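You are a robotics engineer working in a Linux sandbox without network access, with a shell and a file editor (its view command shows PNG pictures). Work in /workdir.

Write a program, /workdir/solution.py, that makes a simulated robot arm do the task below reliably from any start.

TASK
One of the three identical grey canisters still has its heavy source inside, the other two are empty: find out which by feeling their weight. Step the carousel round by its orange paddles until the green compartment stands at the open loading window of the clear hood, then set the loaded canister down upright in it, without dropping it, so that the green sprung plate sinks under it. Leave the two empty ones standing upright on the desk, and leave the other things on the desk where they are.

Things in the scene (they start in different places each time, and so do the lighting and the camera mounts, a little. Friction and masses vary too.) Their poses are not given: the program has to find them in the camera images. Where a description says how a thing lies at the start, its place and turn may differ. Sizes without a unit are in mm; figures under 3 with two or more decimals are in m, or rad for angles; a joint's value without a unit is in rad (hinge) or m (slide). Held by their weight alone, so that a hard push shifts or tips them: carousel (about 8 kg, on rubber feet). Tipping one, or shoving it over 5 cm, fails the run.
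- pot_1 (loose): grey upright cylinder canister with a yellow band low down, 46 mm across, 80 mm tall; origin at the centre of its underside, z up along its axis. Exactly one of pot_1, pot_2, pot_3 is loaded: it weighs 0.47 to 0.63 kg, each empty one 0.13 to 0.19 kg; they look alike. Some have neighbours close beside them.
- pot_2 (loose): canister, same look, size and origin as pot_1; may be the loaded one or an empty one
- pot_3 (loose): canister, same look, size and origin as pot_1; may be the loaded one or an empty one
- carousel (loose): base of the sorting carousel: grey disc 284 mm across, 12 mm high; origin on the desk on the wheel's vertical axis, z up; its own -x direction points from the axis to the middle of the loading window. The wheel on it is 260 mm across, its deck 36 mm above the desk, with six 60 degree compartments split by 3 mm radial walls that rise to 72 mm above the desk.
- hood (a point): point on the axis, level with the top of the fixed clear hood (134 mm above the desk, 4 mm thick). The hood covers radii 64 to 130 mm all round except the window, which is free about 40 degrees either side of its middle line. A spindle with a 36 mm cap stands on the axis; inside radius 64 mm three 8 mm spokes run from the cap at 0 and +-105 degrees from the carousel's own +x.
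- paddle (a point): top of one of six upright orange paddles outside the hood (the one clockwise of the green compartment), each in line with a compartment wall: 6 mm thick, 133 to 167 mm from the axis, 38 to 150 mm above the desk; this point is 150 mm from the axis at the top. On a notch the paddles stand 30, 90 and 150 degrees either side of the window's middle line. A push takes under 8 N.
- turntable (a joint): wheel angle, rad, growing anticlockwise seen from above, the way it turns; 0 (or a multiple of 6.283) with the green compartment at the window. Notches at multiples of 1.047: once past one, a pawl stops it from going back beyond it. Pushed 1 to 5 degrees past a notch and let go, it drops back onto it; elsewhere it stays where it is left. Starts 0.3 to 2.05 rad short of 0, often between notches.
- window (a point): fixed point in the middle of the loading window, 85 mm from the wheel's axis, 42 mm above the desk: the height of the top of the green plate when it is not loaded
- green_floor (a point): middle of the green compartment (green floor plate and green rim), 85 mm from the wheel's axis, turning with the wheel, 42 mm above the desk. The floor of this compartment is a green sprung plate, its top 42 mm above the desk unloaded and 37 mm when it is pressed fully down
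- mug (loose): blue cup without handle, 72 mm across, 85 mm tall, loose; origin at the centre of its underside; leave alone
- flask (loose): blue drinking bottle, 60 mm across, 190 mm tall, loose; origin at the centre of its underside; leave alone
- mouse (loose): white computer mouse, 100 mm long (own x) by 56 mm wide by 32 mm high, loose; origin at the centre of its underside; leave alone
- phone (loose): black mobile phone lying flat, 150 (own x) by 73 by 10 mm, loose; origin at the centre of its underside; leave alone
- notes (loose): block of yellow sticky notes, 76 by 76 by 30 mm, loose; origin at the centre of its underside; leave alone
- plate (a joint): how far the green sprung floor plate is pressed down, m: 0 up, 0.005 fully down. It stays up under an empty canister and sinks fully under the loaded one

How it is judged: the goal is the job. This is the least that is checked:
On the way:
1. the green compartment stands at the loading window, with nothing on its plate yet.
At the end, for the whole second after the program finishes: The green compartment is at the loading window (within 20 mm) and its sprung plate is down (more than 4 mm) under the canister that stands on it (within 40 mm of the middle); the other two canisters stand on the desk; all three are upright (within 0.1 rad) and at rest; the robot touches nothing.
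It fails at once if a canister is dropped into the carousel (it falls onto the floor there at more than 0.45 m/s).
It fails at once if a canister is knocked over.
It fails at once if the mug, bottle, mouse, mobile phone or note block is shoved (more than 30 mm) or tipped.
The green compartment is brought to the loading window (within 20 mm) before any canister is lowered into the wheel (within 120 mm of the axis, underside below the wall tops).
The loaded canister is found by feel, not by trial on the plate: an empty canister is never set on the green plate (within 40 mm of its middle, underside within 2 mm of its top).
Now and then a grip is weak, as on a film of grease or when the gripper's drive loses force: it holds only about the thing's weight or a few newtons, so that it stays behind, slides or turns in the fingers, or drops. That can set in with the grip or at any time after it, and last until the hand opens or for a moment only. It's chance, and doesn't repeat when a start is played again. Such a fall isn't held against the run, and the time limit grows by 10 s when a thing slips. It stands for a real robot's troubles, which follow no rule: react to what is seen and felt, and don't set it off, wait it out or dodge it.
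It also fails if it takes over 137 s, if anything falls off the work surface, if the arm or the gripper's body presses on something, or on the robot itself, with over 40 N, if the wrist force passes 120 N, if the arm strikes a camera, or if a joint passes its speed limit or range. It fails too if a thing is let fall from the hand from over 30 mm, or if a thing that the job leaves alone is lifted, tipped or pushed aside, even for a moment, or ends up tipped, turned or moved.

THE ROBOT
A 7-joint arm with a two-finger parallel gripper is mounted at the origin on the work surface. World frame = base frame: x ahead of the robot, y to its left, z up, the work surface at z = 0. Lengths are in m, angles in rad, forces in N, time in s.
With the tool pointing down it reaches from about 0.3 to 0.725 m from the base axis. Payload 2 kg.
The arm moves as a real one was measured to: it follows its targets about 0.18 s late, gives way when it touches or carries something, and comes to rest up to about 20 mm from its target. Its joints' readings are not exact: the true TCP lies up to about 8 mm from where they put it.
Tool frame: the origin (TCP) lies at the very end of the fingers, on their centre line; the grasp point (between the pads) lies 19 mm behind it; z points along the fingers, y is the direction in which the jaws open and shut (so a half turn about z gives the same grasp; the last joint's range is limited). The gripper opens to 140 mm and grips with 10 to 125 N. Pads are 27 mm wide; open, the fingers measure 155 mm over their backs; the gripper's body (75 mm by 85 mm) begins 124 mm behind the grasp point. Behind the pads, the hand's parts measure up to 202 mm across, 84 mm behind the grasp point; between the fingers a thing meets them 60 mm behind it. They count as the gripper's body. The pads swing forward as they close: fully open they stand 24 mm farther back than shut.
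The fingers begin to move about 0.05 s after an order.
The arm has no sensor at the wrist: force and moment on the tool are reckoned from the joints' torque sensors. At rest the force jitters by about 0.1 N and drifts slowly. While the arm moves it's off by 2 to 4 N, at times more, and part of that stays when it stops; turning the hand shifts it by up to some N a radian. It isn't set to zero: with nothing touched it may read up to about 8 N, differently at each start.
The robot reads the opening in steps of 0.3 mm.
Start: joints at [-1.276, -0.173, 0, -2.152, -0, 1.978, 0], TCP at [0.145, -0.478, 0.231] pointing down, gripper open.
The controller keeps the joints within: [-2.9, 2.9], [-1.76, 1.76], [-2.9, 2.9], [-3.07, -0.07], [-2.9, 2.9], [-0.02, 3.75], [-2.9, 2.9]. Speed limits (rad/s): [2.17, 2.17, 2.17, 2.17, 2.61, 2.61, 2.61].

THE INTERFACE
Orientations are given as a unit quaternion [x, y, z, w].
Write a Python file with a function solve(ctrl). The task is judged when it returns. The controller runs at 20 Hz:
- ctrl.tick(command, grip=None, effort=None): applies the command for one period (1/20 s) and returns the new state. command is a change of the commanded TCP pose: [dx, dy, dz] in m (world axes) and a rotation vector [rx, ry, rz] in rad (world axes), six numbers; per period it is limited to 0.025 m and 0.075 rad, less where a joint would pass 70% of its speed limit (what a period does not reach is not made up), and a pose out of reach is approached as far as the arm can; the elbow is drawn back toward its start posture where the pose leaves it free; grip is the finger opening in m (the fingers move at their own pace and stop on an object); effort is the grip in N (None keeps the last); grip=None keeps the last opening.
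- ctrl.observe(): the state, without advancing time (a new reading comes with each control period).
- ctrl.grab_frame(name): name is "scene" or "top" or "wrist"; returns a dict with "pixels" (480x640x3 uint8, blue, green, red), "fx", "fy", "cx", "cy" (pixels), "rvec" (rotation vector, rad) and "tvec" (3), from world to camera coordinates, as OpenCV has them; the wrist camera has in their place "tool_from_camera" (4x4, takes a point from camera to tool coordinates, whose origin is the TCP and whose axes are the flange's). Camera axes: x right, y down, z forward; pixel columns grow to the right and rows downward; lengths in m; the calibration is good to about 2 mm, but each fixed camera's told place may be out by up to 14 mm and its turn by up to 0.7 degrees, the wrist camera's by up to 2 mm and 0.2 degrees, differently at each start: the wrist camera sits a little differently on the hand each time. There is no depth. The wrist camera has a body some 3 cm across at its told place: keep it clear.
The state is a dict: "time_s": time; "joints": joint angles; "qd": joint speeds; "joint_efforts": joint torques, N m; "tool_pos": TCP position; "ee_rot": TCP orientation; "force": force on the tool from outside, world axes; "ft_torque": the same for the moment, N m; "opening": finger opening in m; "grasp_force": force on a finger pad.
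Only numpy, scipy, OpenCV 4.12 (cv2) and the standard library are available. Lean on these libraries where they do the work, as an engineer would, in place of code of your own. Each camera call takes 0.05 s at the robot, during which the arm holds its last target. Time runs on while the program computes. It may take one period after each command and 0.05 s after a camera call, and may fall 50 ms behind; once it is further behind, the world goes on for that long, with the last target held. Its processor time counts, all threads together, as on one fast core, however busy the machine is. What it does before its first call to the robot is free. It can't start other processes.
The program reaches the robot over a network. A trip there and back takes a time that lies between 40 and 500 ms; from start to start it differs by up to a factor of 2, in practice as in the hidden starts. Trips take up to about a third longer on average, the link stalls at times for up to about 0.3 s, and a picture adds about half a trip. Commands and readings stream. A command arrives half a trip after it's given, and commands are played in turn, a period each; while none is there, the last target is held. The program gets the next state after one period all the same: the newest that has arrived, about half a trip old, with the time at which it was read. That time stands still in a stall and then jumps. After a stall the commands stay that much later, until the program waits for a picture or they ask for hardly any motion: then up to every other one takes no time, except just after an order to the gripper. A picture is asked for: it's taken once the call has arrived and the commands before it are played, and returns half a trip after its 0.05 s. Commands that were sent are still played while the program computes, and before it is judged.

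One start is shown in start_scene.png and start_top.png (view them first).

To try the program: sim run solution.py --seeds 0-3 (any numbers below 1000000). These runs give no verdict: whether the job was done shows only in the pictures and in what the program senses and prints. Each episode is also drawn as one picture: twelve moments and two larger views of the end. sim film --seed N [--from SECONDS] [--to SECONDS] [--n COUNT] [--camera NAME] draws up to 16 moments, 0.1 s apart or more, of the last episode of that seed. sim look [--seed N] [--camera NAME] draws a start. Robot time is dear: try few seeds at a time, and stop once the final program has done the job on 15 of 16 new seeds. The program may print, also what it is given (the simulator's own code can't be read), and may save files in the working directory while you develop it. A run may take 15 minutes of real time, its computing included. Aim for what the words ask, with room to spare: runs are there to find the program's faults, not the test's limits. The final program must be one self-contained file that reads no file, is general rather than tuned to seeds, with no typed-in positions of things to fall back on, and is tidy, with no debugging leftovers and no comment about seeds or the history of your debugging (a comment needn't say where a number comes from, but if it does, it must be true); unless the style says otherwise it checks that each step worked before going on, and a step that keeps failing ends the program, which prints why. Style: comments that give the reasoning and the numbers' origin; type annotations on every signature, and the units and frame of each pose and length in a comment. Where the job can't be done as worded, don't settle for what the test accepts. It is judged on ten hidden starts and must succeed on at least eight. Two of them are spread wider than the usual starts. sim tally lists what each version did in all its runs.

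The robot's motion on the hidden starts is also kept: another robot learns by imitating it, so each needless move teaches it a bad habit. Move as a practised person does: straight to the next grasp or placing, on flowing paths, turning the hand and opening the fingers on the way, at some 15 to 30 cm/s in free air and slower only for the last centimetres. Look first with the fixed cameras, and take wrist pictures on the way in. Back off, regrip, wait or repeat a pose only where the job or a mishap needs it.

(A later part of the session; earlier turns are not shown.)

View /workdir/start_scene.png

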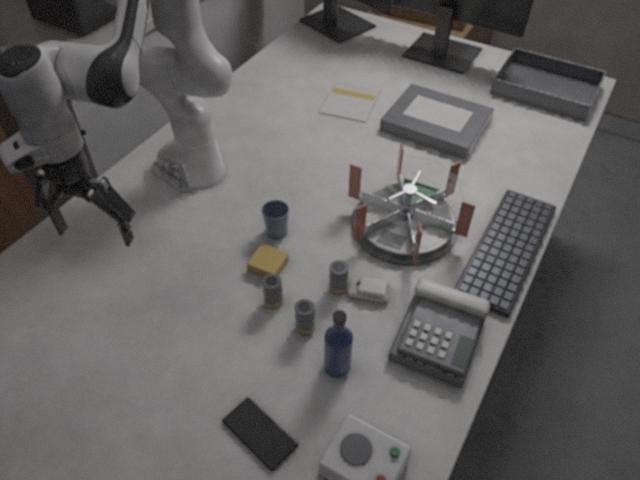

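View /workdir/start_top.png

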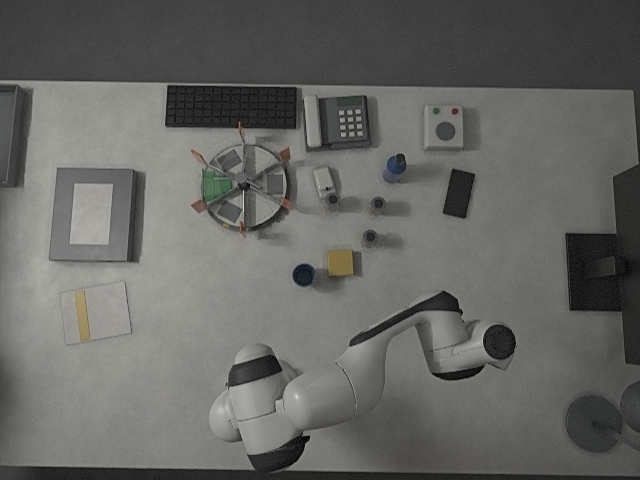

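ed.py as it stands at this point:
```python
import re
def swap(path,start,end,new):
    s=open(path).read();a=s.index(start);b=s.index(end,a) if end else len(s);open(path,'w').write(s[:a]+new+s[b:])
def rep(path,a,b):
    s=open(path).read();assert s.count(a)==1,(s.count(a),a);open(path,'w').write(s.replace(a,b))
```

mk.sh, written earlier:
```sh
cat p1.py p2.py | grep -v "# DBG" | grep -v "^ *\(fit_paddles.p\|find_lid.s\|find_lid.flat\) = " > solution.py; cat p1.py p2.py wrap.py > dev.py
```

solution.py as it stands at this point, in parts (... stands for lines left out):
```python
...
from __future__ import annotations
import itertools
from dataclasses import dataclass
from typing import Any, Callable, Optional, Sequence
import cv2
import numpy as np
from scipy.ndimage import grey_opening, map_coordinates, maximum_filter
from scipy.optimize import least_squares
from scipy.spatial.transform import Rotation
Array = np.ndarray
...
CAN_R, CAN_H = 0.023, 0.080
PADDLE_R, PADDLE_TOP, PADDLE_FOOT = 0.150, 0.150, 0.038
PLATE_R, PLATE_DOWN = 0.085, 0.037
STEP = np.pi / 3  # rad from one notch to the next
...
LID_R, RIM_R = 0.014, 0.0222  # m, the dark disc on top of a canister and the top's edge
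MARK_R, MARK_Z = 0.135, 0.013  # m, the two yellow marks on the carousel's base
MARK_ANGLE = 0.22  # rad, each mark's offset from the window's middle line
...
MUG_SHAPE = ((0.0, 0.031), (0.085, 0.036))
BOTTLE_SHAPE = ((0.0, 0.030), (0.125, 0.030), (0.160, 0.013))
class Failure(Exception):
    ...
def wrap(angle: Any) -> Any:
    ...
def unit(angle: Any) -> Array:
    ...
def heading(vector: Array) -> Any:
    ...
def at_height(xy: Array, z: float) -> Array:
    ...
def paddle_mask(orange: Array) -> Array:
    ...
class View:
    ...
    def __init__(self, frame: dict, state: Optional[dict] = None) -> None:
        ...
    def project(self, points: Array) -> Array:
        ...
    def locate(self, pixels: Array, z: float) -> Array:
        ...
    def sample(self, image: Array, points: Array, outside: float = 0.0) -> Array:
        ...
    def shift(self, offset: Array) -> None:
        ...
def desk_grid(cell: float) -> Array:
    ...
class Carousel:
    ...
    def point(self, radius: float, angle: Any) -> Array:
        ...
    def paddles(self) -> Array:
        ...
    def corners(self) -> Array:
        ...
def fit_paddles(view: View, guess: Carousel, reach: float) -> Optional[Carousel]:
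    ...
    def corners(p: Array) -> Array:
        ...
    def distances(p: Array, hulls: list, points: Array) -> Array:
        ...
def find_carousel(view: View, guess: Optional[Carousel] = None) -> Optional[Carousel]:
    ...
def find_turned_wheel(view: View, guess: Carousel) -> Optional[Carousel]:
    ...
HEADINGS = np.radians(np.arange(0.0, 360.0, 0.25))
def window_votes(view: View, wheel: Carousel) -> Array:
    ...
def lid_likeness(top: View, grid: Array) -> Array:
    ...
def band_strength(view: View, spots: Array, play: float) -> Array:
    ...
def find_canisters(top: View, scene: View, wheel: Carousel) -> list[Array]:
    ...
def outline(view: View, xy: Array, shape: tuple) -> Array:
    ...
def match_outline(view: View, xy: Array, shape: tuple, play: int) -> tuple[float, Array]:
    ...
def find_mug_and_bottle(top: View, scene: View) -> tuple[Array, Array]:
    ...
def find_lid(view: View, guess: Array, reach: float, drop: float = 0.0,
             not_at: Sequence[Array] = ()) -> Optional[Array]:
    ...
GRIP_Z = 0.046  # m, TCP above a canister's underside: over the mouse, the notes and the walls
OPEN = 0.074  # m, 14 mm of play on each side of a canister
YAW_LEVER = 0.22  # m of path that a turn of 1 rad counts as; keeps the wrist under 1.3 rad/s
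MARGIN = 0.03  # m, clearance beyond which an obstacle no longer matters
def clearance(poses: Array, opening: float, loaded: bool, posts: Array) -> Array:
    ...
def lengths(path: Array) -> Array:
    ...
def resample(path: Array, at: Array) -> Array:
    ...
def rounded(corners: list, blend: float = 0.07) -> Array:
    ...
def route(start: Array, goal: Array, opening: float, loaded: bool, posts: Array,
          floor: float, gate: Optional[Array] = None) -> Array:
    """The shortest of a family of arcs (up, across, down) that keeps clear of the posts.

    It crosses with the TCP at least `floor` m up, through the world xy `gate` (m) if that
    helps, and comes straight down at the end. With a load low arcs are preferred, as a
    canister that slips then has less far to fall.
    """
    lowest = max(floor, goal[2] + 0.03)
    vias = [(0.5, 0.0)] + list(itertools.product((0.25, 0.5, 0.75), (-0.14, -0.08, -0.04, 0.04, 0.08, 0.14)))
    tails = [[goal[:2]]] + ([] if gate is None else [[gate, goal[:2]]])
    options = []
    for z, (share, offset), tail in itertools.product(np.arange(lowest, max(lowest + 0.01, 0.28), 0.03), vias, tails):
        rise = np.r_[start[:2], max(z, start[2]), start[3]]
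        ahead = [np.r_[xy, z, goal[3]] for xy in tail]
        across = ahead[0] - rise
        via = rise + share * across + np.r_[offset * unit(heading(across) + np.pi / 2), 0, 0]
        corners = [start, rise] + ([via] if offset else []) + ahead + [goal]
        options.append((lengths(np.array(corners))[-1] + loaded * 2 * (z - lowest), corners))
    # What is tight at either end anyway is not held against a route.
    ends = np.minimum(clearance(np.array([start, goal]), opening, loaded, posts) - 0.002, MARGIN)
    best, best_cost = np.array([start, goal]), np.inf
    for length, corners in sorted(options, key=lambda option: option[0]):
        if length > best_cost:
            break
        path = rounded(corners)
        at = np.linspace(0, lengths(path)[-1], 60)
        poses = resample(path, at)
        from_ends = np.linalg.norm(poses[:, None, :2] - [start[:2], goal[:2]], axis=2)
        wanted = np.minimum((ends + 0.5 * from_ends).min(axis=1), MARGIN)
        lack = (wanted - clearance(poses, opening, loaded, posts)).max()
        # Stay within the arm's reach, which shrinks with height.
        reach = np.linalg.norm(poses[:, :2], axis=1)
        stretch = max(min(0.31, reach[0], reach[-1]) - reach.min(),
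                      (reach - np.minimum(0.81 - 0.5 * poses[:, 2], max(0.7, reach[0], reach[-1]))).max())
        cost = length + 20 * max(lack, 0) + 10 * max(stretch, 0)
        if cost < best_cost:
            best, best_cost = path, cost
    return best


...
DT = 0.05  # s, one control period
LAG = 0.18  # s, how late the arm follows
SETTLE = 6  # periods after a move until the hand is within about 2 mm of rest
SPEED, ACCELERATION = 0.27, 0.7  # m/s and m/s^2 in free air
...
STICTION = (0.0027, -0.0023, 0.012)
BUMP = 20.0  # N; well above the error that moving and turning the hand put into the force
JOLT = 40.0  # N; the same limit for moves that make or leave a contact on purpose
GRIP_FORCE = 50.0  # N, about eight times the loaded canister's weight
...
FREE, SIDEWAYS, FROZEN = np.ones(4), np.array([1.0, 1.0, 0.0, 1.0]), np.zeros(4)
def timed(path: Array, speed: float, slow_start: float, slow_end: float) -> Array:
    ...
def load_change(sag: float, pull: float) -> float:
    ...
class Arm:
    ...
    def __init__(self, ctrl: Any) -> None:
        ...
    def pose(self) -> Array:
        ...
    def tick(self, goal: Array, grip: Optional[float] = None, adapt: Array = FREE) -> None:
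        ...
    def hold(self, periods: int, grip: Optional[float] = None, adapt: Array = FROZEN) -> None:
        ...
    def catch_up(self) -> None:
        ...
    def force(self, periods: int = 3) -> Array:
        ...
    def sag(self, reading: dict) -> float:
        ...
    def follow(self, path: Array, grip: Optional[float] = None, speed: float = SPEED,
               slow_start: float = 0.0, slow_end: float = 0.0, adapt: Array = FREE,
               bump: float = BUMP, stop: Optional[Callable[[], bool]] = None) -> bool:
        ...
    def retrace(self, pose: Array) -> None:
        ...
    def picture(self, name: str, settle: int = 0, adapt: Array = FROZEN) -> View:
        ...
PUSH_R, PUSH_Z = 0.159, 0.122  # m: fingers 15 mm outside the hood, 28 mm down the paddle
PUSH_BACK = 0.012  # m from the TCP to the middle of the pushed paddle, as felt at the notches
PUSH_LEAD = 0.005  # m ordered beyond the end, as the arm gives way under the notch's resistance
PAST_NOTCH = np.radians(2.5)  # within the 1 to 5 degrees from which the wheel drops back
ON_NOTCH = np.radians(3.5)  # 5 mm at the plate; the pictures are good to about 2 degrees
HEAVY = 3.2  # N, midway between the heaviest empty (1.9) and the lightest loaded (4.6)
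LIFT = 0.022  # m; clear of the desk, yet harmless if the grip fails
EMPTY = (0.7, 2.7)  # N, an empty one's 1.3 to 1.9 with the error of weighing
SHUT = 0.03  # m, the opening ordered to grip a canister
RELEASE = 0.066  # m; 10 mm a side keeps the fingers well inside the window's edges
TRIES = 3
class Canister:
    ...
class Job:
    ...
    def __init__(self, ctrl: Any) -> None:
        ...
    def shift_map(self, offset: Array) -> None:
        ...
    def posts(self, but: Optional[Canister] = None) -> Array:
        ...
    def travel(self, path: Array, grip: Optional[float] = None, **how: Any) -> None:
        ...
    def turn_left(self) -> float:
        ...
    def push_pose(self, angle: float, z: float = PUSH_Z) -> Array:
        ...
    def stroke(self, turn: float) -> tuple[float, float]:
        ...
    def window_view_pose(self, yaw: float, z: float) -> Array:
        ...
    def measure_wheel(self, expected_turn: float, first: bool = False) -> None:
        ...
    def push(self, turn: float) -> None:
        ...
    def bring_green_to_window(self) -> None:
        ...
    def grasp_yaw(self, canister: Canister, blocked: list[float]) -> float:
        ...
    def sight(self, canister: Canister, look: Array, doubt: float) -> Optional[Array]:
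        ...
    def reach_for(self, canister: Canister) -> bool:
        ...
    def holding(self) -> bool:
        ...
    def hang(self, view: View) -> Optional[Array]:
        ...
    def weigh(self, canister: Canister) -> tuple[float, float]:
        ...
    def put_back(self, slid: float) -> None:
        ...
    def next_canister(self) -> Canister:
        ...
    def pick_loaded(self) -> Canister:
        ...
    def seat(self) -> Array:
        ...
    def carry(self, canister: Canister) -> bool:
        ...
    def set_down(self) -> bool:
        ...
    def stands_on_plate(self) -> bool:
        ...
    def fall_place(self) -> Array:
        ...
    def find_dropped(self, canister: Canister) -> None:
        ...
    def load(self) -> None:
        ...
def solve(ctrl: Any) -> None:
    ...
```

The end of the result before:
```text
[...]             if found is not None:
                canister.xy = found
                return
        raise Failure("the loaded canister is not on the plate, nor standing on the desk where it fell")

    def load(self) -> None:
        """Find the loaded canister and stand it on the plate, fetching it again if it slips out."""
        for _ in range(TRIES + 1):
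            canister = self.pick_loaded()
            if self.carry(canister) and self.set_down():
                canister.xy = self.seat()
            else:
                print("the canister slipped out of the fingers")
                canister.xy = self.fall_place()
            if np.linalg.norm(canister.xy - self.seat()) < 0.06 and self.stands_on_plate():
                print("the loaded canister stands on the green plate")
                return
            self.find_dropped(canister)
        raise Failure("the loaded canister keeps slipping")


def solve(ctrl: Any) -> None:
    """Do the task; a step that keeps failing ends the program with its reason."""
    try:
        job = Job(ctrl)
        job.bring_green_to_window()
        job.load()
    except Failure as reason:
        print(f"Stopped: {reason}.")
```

```bash
cd /workdir && python3 - <<'E'
from ed import *
rep('p2.py','''    options = []
    for z, (share, offset), tail in itertools.product(np.arange(lowest, max(lowest + 0.01, 0.28), 0.03), vias, tails):''','''    heights = np.arange(lowest, max(lowest + 0.01, 0.28), 0.03)
    options = []
    for z, (share, offset), tail in itertools.product(heights, vias, tails):''')
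E
sh mk.sh && sim run solution.py --seeds 100-103
```

```text
seed 100: ran (39.12 s, 0.78 s of it while the program computed)
  peaks (forces smoothed over 0.04 s; joint_speed as a share of its limit): {'wrist_N': 10.83, 'joint_speed': 0.36}
  printed:
    turn left to the window: 21.5 degrees
    turn left to the window: 1.2 degrees
    the canister slipped; gripping it afresh
    this canister weighs 1.9 N
    this canister weighs 6.4 N
    the loaded canister stands on the green plate
seed 101: ran (43.33 s, 0.81 s of it while the program computed)
  peaks (forces smoothed over 0.04 s; joint_speed as a share of its limit): {'wrist_N': 13.62, 'joint_speed': 0.41}
  printed:
    turn left to the window: 99.2 degrees
    turn left to the window: -1.9 degrees
    this canister weighs 2.1 N
    this canister weighs 1.2 N
    this canister weighs 7.1 N
    the loaded canister stands on the green plate
seed 102: ran (43.32 s, 0.81 s of it while the program computed)
  peaks (forces smoothed over 0.04 s; joint_speed as a share of its limit): {'wrist_N': 10.41, 'joint_speed': 0.4}
  printed:
    turn left to the window: 47.9 degrees
    turn left to the window: -0.5 degrees
    this canister weighs 1.6 N
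    this canister weighs 1.4 N
    the canister slipped; gripping it afresh
    this canister weighs 6.5 N
    the loaded canister stands on the green plate
seed 103: ran (39.35 s, 0.78 s of it while the program computed)
  peaks (forces smoothed over 0.04 s; joint_speed as a share of its limit): {'wrist_N': 9.85, 'joint_speed': 0.46}
  printed:
    turn left to the window: 34.4 degrees
    turn left to the window: 2.1 degrees
    this canister weighs 1.3 N
    this canister weighs 1.3 N
    this canister weighs 5.2 N
    the loaded canister stands on the green plate
seed 100 drawn, picture: /workdir/pics/film_25_100.png
seed 101 drawn, picture: /workdir/pics/film_25_101.png
seed 102 drawn, picture: /workdir/pics/film_25_102.png
seed 103 drawn, picture: /workdir/pics/film_25_103.png
4 run
```

View /workdir/pics/film_25_100.png

View /workdir/pics/film_25_102.png

```bash
cd /workdir && sim tally | tail -30
```

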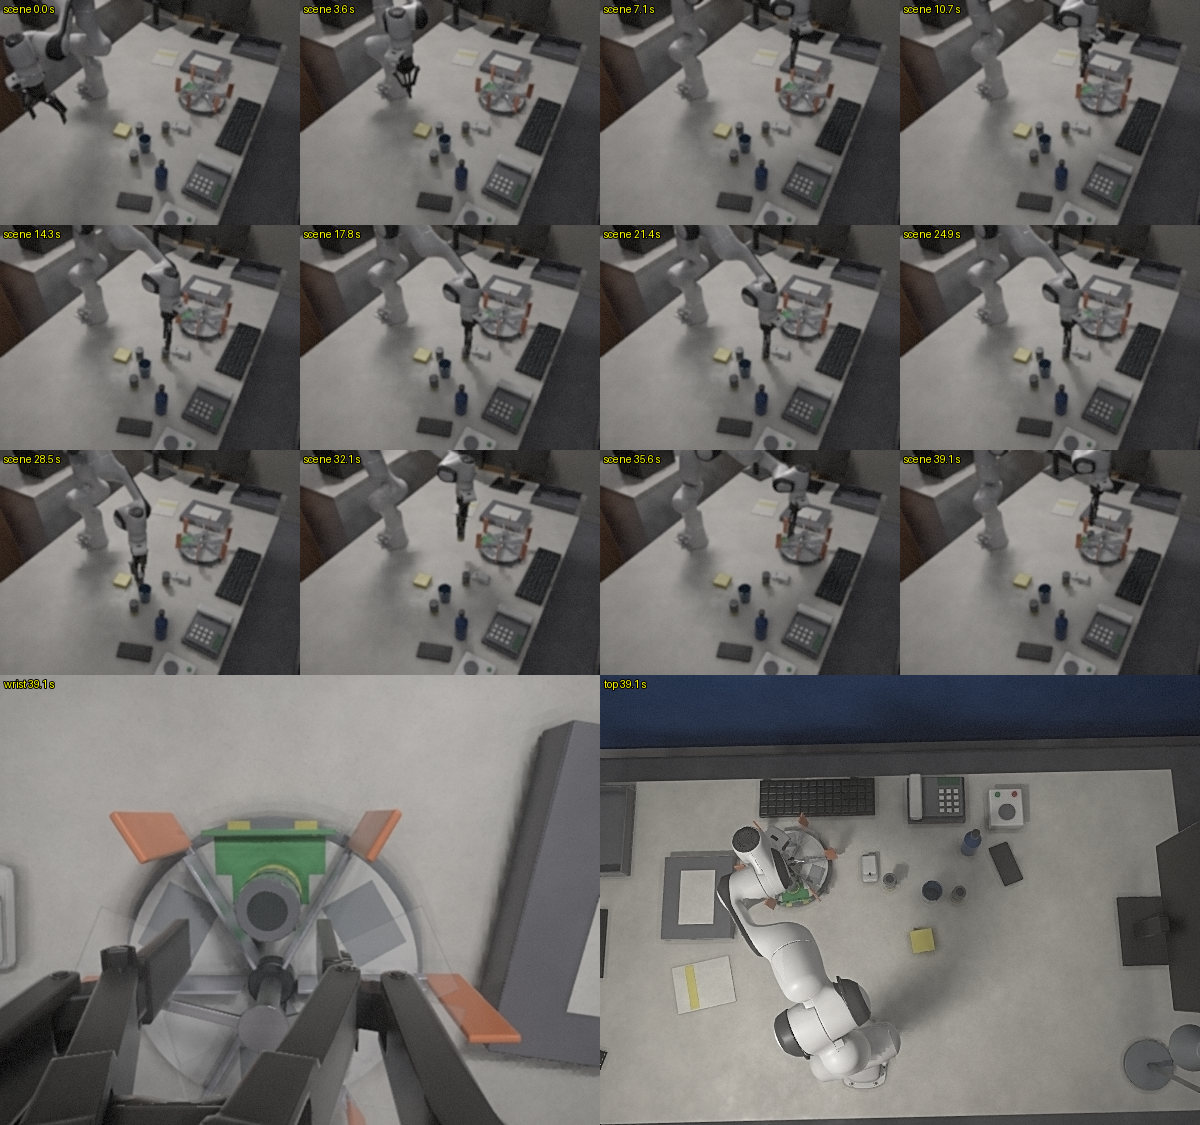

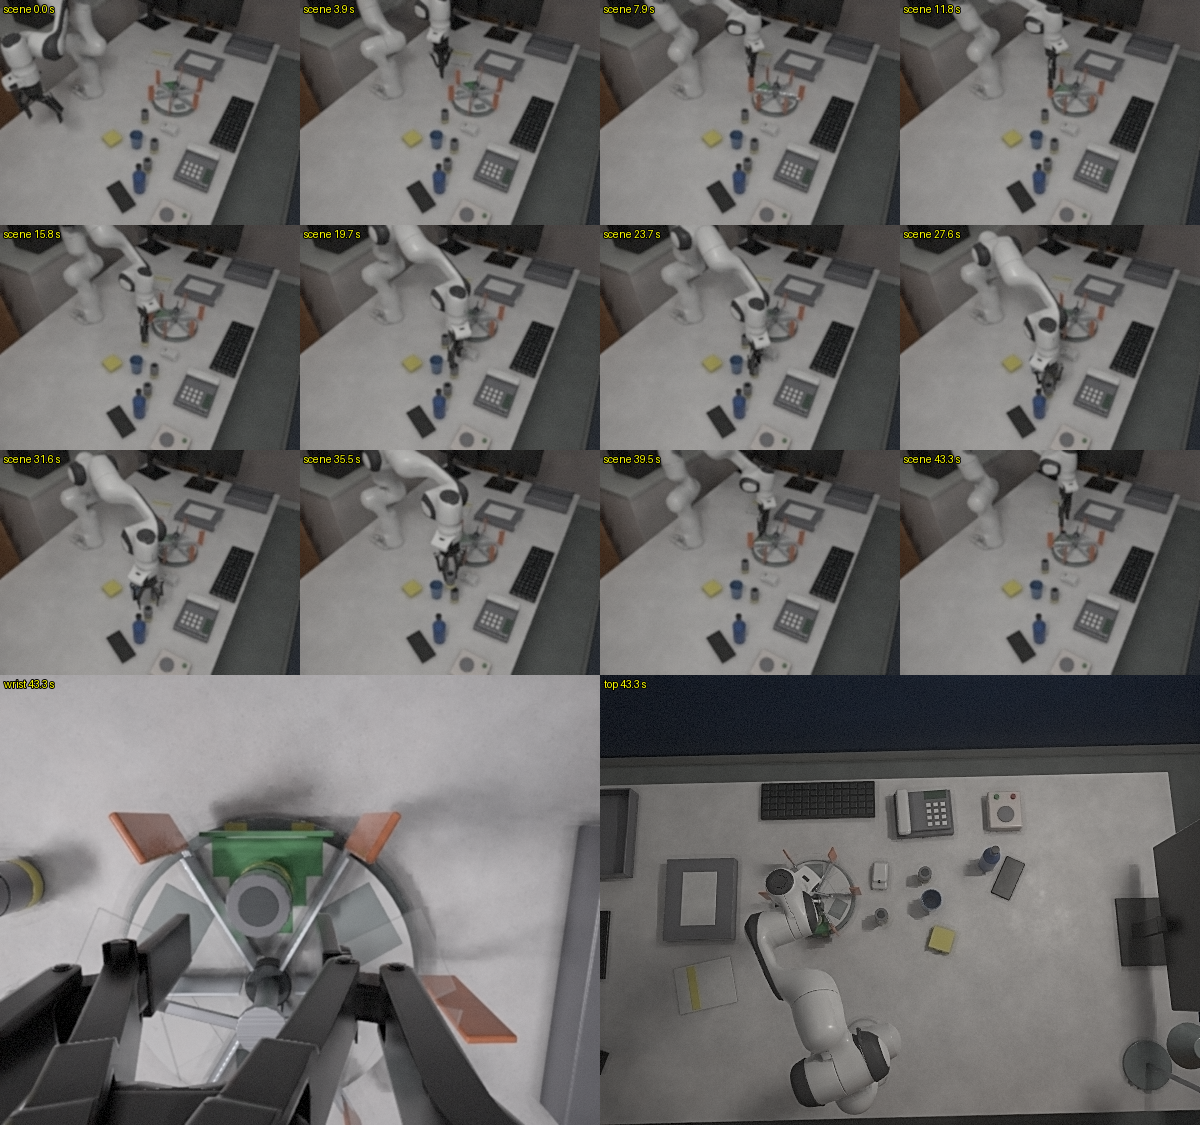

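```text
version 1, cap.py: 1 runs, on seeds 0; peak wrist force 0 N, highest fall 0 mm, largest shift of a thing to be left alone 0 mm
version 2, fly.py: 1 runs, on seeds 1; peak wrist force 2 N, highest fall 0 mm, largest shift of a thing to be left alone 0 mm
version 3, dev.py: 1 runs, on seeds 1; peak wrist force 12 N, highest fall 0 mm, largest shift of a thing to be left alone 0 mm
version 4, dev.py: 3 runs, on seeds 7,14,25; peak wrist force 13 N, highest fall 0 mm, largest shift of a thing to be left alone 0 mm
version 5, exp.py: 2 runs, on seeds 40-41; peak wrist force 2 N, highest fall 0 mm, largest shift of a thing to be left alone 0 mm
version 6, dev.py: 4 runs, on seeds 0,9,14,27; peak wrist force 12 N, highest fall 0 mm, largest shift of a thing to be left alone 0 mm
version 7, dev.py: 6 runs, on seeds 11,16,28,34,39,71; peak wrist force 16 N, highest fall 0 mm, largest shift of a thing to be left alone 0 mm
version 8, dev_a.py: 1 runs, on seeds 27; peak wrist force 8 N, highest fall 6 mm, largest shift of a thing to be left alone 0 mm
version 9, dev_b.py: 1 runs, on seeds 11; peak wrist force 11 N, highest fall 138 mm, largest shift of a thing to be left alone 29 mm
version 10, dev_a.py: 1 runs, on seeds 27; peak wrist force 8 N, highest fall 2 mm, largest shift of a thing to be left alone 0 mm
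version 11, solution.py as it stands: 4 runs, on seeds 100-103; peak wrist force 14 N, highest fall 1 mm, largest shift of a thing to be left alone 0 mm
```

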